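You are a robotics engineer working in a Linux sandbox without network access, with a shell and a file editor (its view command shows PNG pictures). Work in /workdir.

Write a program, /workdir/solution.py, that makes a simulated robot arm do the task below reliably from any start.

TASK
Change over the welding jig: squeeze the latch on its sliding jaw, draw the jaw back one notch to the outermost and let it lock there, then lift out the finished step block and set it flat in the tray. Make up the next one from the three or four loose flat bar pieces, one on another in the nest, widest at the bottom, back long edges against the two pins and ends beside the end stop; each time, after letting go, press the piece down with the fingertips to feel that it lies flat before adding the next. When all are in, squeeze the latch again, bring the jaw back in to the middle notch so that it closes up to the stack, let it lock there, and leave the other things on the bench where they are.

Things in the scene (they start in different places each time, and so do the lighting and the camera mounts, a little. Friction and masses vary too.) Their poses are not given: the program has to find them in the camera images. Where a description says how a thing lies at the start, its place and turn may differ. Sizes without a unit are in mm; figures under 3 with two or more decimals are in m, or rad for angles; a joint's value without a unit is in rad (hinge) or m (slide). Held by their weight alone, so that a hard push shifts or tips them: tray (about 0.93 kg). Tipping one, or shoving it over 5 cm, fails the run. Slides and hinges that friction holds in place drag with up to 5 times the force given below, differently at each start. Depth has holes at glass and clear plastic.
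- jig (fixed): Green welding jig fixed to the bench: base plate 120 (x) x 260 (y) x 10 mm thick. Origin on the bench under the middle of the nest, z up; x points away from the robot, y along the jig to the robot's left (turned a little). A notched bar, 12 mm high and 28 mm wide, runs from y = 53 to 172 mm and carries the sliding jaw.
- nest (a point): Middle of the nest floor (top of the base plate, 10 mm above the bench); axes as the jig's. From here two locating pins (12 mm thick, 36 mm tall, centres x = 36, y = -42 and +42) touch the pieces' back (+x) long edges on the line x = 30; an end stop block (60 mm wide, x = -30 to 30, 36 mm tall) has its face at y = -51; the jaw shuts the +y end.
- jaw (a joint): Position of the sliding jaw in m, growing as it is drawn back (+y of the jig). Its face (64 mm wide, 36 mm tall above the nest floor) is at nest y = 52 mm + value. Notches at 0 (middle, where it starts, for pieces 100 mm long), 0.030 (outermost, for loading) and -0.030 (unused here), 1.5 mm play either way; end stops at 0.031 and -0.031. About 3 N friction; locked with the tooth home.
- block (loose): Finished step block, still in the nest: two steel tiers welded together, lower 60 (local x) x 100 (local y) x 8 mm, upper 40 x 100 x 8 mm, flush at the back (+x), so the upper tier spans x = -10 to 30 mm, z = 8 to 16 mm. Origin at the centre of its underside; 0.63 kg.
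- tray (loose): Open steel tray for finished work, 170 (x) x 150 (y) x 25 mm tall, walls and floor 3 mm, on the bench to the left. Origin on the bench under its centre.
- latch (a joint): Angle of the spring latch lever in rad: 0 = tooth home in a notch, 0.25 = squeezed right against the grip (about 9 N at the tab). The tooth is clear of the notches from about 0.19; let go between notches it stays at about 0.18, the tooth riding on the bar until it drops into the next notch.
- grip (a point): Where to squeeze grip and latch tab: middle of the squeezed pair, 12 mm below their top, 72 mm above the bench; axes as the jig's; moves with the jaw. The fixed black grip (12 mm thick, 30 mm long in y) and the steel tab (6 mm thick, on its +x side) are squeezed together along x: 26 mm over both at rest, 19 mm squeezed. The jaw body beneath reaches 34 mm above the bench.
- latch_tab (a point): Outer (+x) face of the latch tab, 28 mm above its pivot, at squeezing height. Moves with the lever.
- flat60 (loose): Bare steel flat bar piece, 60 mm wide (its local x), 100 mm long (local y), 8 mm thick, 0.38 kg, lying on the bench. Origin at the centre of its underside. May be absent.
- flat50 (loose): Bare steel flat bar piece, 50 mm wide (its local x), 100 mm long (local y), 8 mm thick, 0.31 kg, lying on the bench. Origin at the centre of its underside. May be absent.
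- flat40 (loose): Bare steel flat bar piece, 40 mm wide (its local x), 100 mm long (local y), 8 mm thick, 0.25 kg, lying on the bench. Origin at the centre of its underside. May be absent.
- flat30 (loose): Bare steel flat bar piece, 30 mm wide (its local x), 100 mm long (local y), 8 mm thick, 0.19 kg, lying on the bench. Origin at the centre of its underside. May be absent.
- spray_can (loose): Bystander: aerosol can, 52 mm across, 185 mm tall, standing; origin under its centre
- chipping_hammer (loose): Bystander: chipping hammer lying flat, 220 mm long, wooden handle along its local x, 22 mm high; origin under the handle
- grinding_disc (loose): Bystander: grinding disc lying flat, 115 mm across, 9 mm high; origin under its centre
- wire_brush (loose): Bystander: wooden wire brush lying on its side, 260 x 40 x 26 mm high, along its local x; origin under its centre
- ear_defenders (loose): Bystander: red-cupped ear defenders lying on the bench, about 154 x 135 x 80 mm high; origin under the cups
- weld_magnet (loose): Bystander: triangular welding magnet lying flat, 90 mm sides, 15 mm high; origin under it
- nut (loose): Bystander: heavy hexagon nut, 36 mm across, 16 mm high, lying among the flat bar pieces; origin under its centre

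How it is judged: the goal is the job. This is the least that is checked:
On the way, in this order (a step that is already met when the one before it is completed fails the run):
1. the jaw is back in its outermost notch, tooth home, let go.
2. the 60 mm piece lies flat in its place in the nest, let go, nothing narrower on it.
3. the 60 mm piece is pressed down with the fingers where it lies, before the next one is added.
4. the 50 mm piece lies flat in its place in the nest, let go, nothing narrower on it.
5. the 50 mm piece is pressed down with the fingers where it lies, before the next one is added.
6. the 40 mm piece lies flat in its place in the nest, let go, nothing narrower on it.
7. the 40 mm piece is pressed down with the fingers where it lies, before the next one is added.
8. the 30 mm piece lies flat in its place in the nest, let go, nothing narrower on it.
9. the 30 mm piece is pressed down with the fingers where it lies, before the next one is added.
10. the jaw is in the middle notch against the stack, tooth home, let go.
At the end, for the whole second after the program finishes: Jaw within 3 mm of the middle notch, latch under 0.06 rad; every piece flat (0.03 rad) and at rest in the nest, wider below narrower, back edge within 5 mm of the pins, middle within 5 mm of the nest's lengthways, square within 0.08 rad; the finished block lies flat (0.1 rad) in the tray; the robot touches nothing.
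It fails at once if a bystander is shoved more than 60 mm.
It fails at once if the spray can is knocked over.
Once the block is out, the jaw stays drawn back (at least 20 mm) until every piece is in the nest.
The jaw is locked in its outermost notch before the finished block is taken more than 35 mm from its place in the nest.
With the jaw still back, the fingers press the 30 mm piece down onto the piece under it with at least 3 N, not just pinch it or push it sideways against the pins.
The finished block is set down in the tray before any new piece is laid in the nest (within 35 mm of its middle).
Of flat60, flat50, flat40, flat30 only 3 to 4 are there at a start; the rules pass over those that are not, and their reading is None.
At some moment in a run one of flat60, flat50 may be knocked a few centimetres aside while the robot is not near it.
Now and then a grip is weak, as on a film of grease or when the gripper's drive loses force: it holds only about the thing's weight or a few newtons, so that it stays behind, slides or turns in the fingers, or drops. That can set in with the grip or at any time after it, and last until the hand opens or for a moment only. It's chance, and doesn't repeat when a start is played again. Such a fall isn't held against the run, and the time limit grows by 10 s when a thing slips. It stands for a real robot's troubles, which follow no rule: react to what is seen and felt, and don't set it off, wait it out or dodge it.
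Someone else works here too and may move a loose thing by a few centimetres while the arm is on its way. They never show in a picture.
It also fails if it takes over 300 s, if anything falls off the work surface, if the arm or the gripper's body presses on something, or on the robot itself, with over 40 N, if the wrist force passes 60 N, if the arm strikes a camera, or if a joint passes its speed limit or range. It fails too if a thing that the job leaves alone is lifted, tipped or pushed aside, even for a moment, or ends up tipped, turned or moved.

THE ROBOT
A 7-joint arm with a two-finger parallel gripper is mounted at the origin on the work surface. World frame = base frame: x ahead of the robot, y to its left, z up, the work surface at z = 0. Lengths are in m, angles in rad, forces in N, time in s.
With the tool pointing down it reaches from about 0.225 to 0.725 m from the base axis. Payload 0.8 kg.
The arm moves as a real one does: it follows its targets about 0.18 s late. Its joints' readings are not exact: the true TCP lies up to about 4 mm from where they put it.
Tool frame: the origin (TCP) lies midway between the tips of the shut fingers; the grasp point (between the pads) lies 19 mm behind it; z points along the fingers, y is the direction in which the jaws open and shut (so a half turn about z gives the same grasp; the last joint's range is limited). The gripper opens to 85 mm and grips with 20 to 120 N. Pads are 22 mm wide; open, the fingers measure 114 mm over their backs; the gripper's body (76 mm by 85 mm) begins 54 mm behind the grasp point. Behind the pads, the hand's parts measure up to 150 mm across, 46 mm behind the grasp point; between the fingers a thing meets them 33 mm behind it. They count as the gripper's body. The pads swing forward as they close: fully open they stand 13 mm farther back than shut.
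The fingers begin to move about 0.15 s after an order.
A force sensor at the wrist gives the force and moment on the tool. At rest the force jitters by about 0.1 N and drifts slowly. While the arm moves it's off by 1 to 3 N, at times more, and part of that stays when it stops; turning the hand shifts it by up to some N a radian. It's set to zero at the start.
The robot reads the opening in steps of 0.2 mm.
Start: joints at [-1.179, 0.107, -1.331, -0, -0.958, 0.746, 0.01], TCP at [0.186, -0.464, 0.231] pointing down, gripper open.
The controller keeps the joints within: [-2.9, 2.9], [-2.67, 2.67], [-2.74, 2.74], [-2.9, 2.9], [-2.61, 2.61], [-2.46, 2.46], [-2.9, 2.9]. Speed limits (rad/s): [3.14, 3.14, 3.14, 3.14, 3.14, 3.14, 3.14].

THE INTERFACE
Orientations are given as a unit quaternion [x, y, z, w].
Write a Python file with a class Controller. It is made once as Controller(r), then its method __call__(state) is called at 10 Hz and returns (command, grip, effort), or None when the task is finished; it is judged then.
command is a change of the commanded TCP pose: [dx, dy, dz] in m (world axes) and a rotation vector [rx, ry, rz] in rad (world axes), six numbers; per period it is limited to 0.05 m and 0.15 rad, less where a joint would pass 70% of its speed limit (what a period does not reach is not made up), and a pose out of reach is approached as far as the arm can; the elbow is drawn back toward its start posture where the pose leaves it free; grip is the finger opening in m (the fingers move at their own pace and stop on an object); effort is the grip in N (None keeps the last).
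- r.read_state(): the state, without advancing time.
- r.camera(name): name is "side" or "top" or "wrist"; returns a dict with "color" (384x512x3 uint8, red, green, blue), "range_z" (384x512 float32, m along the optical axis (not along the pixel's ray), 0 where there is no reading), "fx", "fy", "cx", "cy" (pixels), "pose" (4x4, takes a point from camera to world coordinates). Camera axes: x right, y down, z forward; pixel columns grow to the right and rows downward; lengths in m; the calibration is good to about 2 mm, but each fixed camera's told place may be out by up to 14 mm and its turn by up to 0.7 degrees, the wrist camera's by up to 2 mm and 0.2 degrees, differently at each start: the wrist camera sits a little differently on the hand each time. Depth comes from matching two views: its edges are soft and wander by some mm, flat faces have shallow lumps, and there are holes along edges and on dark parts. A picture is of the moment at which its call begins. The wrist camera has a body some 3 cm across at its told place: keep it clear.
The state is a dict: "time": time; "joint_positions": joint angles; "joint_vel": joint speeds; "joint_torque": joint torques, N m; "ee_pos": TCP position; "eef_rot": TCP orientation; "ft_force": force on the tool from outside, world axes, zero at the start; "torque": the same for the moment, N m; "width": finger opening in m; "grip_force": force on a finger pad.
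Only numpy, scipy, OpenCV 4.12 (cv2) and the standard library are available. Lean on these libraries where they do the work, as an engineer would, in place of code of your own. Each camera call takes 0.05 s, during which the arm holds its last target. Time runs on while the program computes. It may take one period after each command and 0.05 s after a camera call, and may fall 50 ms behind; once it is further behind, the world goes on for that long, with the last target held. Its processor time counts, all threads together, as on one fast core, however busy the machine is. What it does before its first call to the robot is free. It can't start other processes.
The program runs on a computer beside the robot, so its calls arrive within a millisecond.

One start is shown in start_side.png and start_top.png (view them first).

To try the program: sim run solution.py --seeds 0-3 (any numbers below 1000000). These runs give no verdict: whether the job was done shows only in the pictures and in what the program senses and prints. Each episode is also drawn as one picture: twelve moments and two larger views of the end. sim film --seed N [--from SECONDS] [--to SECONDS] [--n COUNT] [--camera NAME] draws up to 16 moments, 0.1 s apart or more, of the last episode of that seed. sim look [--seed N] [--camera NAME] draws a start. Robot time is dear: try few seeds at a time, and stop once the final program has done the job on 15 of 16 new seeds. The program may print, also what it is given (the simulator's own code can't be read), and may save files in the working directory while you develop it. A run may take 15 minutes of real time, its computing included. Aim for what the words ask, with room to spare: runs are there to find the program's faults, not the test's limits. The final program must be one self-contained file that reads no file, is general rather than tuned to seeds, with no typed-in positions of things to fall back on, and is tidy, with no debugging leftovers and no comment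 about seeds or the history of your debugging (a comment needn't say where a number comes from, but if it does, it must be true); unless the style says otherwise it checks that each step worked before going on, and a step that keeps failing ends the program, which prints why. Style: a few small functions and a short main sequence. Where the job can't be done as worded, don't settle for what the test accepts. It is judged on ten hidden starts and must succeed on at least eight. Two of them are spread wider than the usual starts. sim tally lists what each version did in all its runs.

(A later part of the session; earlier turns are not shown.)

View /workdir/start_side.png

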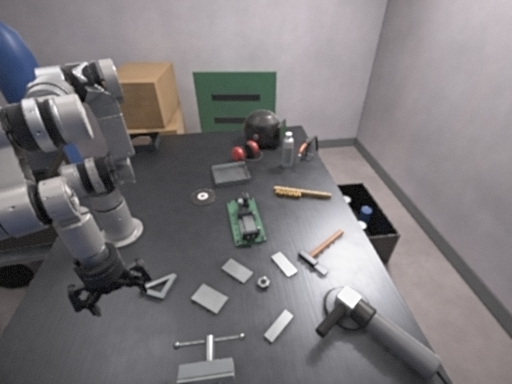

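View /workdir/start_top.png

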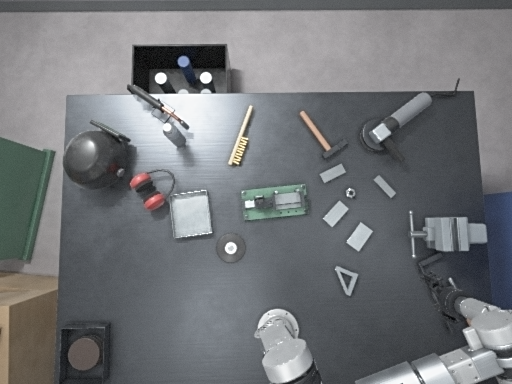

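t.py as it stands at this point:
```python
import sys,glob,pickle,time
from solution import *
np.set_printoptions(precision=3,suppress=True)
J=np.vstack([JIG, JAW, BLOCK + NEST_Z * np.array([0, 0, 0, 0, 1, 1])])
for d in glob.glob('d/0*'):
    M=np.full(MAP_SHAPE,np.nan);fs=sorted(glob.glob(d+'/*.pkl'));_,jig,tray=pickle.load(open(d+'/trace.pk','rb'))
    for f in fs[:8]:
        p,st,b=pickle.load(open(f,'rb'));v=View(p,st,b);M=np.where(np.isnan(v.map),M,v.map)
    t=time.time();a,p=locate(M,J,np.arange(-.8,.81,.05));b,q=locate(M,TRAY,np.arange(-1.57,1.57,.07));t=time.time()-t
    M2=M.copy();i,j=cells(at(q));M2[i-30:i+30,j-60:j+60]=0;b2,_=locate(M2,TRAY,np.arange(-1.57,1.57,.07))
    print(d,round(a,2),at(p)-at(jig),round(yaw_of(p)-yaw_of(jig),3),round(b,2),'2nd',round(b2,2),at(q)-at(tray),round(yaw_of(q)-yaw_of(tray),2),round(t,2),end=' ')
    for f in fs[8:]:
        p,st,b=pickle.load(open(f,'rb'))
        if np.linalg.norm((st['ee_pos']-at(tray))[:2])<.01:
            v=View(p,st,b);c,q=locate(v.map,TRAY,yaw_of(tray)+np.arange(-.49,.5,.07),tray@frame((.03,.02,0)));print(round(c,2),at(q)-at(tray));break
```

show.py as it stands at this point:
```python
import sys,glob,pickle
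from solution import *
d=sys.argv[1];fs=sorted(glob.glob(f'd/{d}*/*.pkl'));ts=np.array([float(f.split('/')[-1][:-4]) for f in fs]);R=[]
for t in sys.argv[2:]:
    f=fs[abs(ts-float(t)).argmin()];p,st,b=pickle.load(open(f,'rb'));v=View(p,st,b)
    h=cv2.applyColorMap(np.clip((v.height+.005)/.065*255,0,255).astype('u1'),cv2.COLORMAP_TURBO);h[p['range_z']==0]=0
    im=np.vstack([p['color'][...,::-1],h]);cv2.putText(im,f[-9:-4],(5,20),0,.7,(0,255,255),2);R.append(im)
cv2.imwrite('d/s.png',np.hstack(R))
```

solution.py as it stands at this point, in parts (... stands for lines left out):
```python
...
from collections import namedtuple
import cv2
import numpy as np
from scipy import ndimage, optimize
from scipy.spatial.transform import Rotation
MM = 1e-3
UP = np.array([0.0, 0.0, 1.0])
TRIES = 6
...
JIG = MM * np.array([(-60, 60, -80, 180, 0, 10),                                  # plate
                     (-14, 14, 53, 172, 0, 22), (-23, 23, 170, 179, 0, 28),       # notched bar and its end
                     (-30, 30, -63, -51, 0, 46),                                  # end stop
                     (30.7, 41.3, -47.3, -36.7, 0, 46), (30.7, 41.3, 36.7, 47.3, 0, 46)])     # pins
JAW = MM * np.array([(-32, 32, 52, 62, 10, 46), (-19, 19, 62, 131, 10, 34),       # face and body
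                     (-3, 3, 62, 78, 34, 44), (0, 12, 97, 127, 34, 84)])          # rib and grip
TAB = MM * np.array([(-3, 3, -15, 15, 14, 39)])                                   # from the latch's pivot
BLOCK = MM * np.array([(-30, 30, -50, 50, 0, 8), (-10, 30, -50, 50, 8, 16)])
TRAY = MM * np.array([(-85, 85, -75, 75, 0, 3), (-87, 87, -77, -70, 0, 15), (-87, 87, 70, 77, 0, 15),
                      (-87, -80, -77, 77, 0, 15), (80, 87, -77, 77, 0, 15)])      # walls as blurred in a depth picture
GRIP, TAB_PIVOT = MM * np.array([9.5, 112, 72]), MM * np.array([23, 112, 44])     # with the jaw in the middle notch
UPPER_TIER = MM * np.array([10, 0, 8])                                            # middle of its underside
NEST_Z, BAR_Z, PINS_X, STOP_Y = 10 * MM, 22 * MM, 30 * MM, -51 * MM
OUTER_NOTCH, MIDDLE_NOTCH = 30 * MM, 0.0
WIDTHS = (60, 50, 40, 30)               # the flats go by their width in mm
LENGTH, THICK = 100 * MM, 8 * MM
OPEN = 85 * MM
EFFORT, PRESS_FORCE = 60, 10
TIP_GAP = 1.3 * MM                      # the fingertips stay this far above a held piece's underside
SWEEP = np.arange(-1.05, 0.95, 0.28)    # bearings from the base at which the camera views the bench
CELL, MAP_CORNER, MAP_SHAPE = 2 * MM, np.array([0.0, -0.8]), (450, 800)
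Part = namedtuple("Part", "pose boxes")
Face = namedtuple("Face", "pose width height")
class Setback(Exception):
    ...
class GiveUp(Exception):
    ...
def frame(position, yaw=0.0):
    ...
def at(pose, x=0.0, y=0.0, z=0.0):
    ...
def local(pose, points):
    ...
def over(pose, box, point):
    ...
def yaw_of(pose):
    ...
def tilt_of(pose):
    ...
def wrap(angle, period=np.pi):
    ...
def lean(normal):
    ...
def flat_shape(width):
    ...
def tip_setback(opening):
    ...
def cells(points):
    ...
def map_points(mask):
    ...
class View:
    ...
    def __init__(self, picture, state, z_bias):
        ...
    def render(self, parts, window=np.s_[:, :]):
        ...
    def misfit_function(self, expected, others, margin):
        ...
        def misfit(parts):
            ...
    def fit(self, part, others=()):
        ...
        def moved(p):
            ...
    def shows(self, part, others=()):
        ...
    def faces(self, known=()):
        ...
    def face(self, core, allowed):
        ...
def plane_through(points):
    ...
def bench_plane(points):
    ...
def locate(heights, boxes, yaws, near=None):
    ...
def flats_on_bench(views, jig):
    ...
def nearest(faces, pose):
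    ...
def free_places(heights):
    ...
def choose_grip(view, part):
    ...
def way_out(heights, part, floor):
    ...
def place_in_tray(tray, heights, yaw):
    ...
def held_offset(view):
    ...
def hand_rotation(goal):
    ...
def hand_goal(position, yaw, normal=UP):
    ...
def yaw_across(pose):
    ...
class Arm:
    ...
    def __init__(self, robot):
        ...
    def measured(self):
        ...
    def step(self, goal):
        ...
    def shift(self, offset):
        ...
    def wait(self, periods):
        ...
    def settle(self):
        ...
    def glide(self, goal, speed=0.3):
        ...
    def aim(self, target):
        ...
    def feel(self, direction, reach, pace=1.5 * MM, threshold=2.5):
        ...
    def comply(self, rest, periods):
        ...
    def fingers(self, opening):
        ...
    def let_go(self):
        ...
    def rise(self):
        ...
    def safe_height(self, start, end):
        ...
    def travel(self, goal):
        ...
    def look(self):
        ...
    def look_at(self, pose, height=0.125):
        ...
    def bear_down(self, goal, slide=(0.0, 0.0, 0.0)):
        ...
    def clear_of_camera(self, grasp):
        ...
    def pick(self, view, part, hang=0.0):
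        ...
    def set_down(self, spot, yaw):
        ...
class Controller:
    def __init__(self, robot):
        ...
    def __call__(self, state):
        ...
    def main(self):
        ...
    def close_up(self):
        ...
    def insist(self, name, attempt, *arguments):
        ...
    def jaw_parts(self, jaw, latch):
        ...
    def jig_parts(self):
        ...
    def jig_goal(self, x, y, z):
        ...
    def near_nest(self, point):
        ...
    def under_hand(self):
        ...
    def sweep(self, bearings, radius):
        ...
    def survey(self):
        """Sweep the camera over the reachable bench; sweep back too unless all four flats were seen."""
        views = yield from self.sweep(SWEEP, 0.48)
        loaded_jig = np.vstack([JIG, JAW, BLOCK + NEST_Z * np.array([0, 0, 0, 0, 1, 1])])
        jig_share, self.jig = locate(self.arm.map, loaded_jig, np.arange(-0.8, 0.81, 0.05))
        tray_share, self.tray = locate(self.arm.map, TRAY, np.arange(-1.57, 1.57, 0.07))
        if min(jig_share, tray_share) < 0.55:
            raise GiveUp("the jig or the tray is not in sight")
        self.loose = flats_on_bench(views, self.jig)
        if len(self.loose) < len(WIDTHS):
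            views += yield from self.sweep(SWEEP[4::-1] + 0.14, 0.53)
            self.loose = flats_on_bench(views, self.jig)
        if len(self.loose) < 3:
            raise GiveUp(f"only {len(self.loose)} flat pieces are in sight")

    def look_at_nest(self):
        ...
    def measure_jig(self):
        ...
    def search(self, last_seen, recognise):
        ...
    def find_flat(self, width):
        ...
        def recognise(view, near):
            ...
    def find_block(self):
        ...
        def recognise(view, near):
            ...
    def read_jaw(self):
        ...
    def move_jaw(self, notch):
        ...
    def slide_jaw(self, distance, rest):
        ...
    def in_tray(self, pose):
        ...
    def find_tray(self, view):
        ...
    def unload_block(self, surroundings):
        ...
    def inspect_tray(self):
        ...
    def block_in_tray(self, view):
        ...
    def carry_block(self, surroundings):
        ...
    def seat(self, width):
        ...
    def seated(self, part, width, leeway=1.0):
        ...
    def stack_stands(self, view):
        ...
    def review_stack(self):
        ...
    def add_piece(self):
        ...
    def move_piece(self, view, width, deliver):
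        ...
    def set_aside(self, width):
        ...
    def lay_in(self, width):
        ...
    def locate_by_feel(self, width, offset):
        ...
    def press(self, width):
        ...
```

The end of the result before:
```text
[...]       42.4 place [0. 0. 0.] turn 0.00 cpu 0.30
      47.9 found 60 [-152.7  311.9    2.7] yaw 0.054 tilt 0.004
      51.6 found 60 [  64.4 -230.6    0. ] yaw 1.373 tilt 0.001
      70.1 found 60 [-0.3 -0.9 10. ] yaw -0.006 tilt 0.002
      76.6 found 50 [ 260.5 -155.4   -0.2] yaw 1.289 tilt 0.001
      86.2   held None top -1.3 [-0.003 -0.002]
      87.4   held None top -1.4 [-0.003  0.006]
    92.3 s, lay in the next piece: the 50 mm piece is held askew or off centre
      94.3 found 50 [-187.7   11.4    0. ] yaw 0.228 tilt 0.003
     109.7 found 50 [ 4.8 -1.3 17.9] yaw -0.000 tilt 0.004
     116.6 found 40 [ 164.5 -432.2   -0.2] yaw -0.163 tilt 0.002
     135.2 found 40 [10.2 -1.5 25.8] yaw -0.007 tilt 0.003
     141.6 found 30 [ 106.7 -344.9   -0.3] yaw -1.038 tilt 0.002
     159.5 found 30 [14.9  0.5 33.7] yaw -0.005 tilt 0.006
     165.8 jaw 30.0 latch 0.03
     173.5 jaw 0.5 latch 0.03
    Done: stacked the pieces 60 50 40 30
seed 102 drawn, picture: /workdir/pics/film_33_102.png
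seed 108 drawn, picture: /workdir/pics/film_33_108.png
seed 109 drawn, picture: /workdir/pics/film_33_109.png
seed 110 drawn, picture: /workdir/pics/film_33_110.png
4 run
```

```bash
cd /workdir; cat > t.py <<'E'
import sys,glob,pickle,time
from solution import *
np.set_printoptions(precision=3,suppress=True)
for d in glob.glob('d/0*'):
    M=np.full(MAP_SHAPE,np.nan);fs=sorted(glob.glob(d+'/*.pkl'));_,jig,tray=pickle.load(open(d+'/trace.pk','rb'))
    for f in fs[:8]:
        p,st,b=pickle.load(open(f,'rb'));v=View(p,st,b);M=np.where(np.isnan(v.map),M,v.map)
    i,j=cells(at(tray));M[i-50:i+50,j-50:j+50]=0
    for k in range(3):
        b2,q=locate(M,TRAY,np.arange(-1.57,1.57,.14));print(round(b2,2),at(q)[:2],end=' | ');i,j=cells(at(q));M[max(i-60,0):i+60,max(j-80,0):j+80]=0
    print('jig',at(jig)[:2])
E
python3 t.py; python3 show.py 03df 39.4 53.9 60.3
```

View /workdir/d/s.png

View /workdir/pics/film_33_102.png

```text
0.59 [ 0.197 -0.673] | 0.45 [ 0.621 -0.199] | 0.39 [0.459 0.037] | jig [ 0.591 -0.052]
0.6 [ 0.197 -0.671] | 0.42 [ 0.775 -0.223] | 0.39 [0.423 0.097] | jig [ 0.542 -0.003]
0.59 [ 0.181 -0.667] | 0.5 [ 0.759 -0.275] | 0.38 [ 0.449 -0.005] | jig [ 0.575 -0.015]
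0.58 [ 0.179 -0.665] | 0.53 [ 0.789 -0.235] | 0.39 [0.413 0.105] | jig [0.541 0.087]
0.6 [ 0.811 -0.259] | 0.59 [ 0.181 -0.669] | 0.39 [ 0.399 -0.705] | jig [0.448 0.161]
0.59 [ 0.181 -0.667] | 0.42 [0.601 0.309] | 0.41 [ 0.409 -0.031] | jig [0.462 0.119]
0.59 [ 0.179 -0.667] | 0.52 [ 0.849 -0.283] | 0.41 [0.389 0.109] | jig [0.519 0.036]
```

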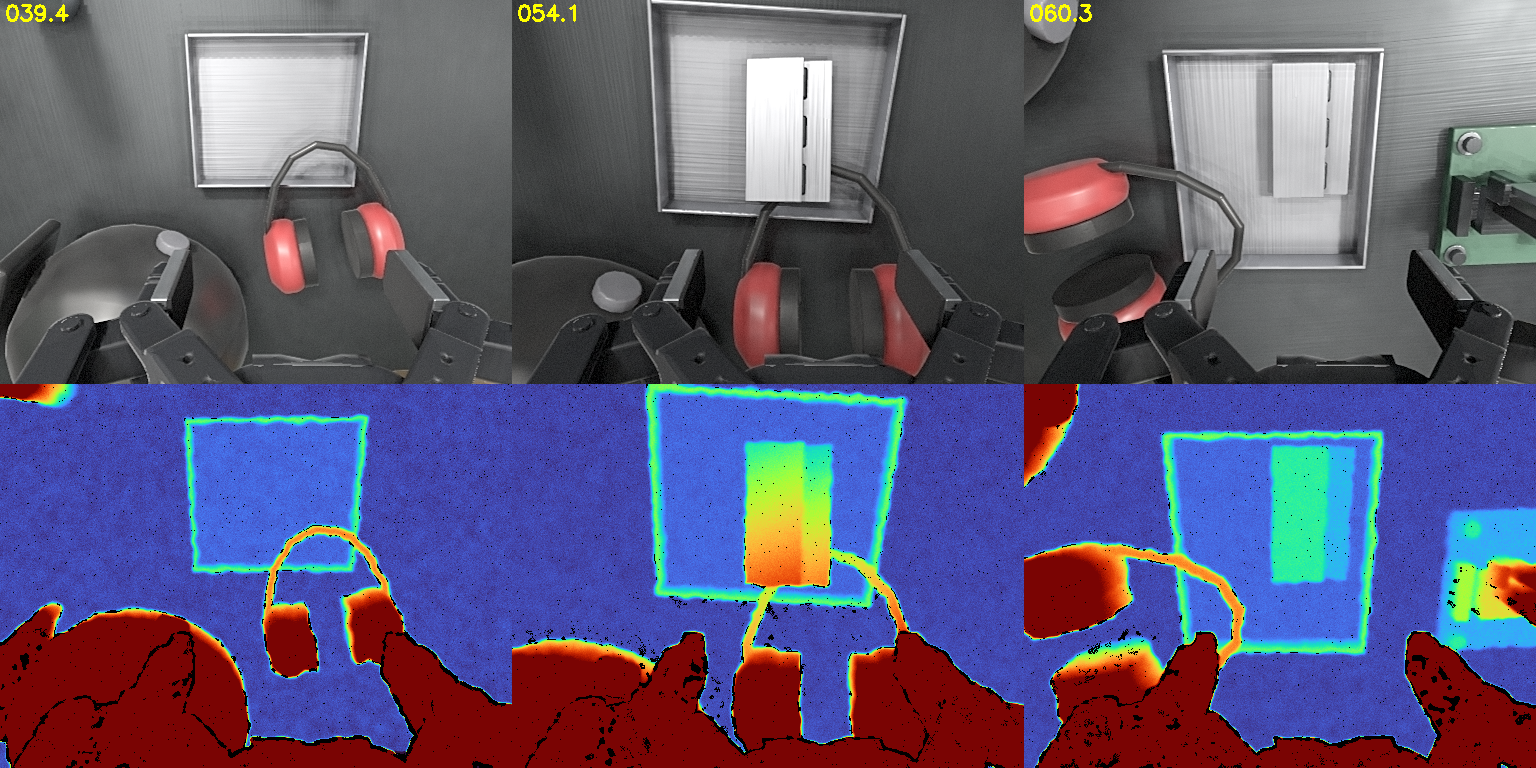

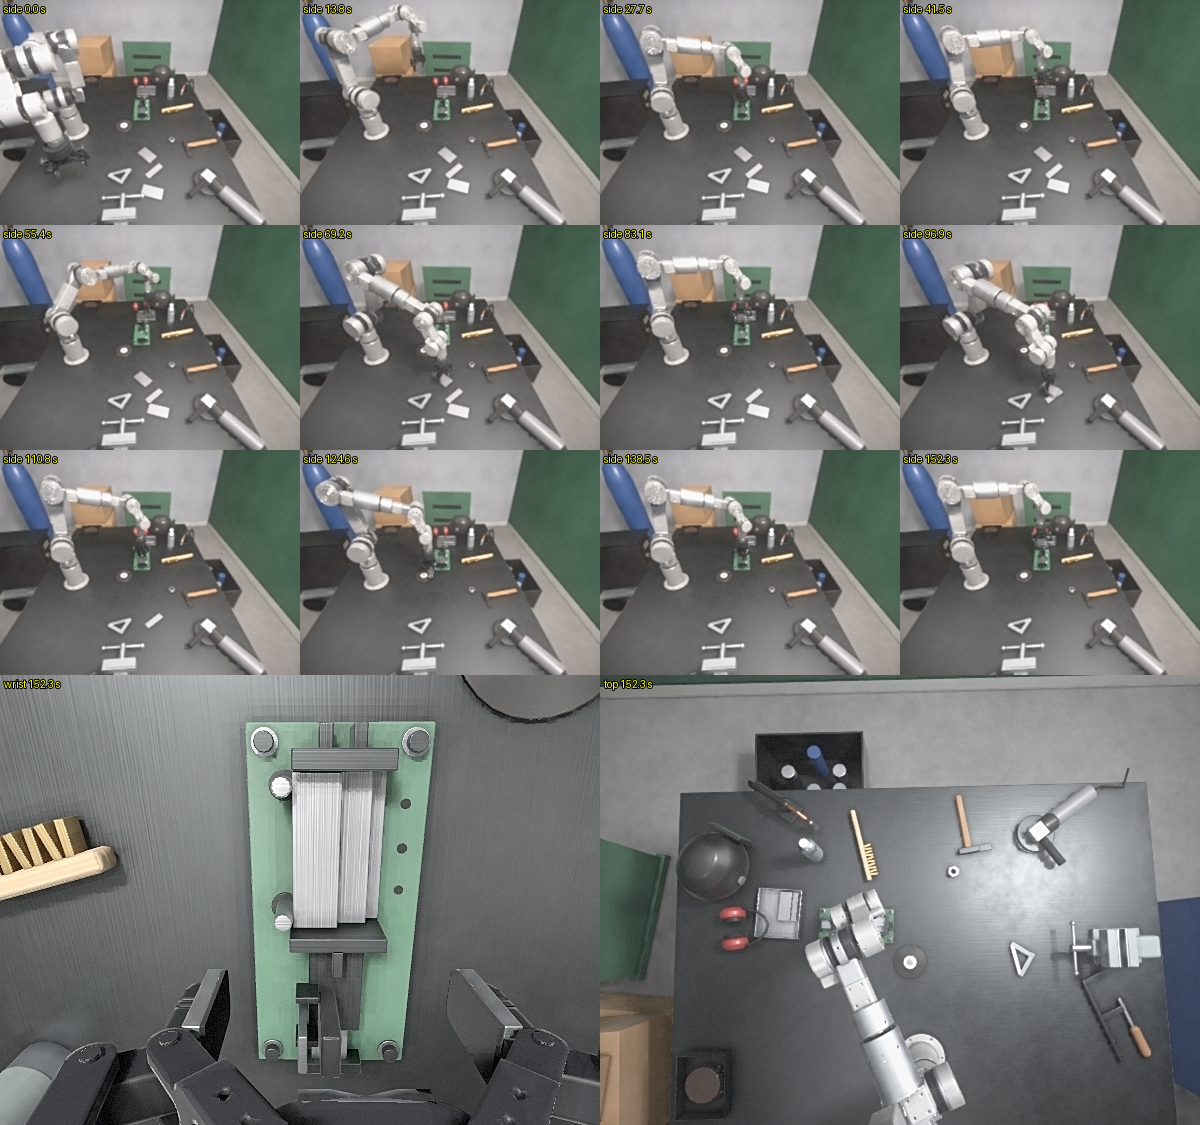

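```bash
cd /workdir; python3 - <<'E'
s=open('solution.py').read()
a="""        tray_share, self.tray = locate(self.arm.map, TRAY, np.arange(-1.57, 1.57, 0.07))
        if min(jig_share, tray_share) < 0.55:
            raise GiveUp("the jig or the tray is not in sight")
"""
b="""        if jig_share < 0.55:
            raise GiveUp("the jig is not in sight")
        left_of_jig = np.arange(MAP_SHAPE[1]) > cells(at(self.jig))[1]
        tray_share, self.tray = locate(np.where(left_of_jig, self.arm.map, 0), TRAY, np.arange(-1.57, 1.57, 0.07))
        if tray_share < 0.5:
            raise GiveUp("the tray is not in sight")
"""
assert a in s
open('solution.py','w').write(s.replace(a,b))
E
awk 'length>120{print FNR}' solution.py; sim run solution.py --seeds 200-207 | grep -v "printed:"
```

```text
seed 200: ran (144.4 s, 5.3 s of it while the program computed)
  peaks (forces smoothed over 0.04 s; joint_speed as a share of its limit): {'wrist_N': 12.16, 'joint_speed': 0.43}
    Done: stacked the pieces 60 50 40
seed 201: ran (144.92 s, 5.52 s of it while the program computed)
  peaks (forces smoothed over 0.04 s; joint_speed as a share of its limit): {'wrist_N': 16.34, 'joint_speed': 0.53}; upsets: ['flat50 knocked at 45.2 s']
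    Done: stacked the pieces 50 40 30
seed 202: ran (173.59 s, 5.89 s of it while the program computed)
  peaks (forces smoothed over 0.04 s; joint_speed as a share of its limit): {'wrist_N': 11.84, 'joint_speed': 0.43}; upsets: ['flat60 knocked at 36.0 s']
    139.8 s, lay in the next piece: the 30 mm piece is held askew or off centre
    Done: stacked the pieces 60 50 40 30
seed 203: ran (162.45 s, 5.8 s of it while the program computed)
  peaks (forces smoothed over 0.04 s; joint_speed as a share of its limit): {'wrist_N': 13.62, 'joint_speed': 0.43}; upsets: ['flat50 knocked at 15.7 s', 'flat60 was moved 23 mm at 58.5 s']
    64.5 s, lay in the next piece: it slipped out of the fingers
    102.6 s, lay in the next piece: the 50 mm piece is held askew or off centre
    Done: stacked the pieces 60 50 30
seed 204: ran (161.12 s, 5.37 s of it while the program computed)
  peaks (forces smoothed over 0.04 s; joint_speed as a share of its limit): {'wrist_N': 13.35, 'joint_speed': 0.44}; upsets: ['flat60 knocked at 25.5 s']
    38.7 s, take the block to the tray: it slipped out of the fingers
    Done: stacked the pieces 60 50 40 30
seed 205: ran (147.03 s, 5.53 s of it while the program computed)
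  peaks (forces smoothed over 0.04 s; joint_speed as a share of its limit): {'wrist_N': 13.91, 'joint_speed': 0.43}; upsets: ['flat60 knocked at 51.8 s', 'flat60 was moved 21 mm at 58.4 s']
    Done: stacked the pieces 60 40 30
seed 206: ran (167.42 s, 5.37 s of it while the program computed)
  peaks (forces smoothed over 0.04 s; joint_speed as a share of its limit): {'wrist_N': 13.04, 'joint_speed': 0.5}; upsets: ['flat60 was moved 22 mm at 55.2 s', 'flat50 knocked at 64.0 s']
    Done: stacked the pieces 60 50 40 30
seed 207: ran (156.28 s, 5.73 s of it while the program computed)
  peaks (forces smoothed over 0.04 s; joint_speed as a share of its limit): {'wrist_N': 15.03, 'joint_speed': 0.43}; upsets: ['flat60 was moved 16 mm at 22.7 s', 'flat50 knocked at 49.1 s']
    75.1 s, lay in the next piece: the 60 mm piece is held askew or off centre
    Done: stacked the pieces 60 50 40
seed 200 drawn, picture: /workdir/pics/film_41_200.png
seed 201 drawn, picture: /workdir/pics/film_41_201.png
seed 202 drawn, picture: /workdir/pics/film_41_202.png
seed 203 drawn, picture: /workdir/pics/film_41_203.png
seed 204 drawn, picture: /workdir/pics/film_41_204.png
seed 205 drawn, picture: /workdir/pics/film_41_205.png
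seed 206 drawn, picture: /workdir/pics/film_41_206.png
seed 207 drawn, picture: /workdir/pics/film_41_207.png
8 run
```

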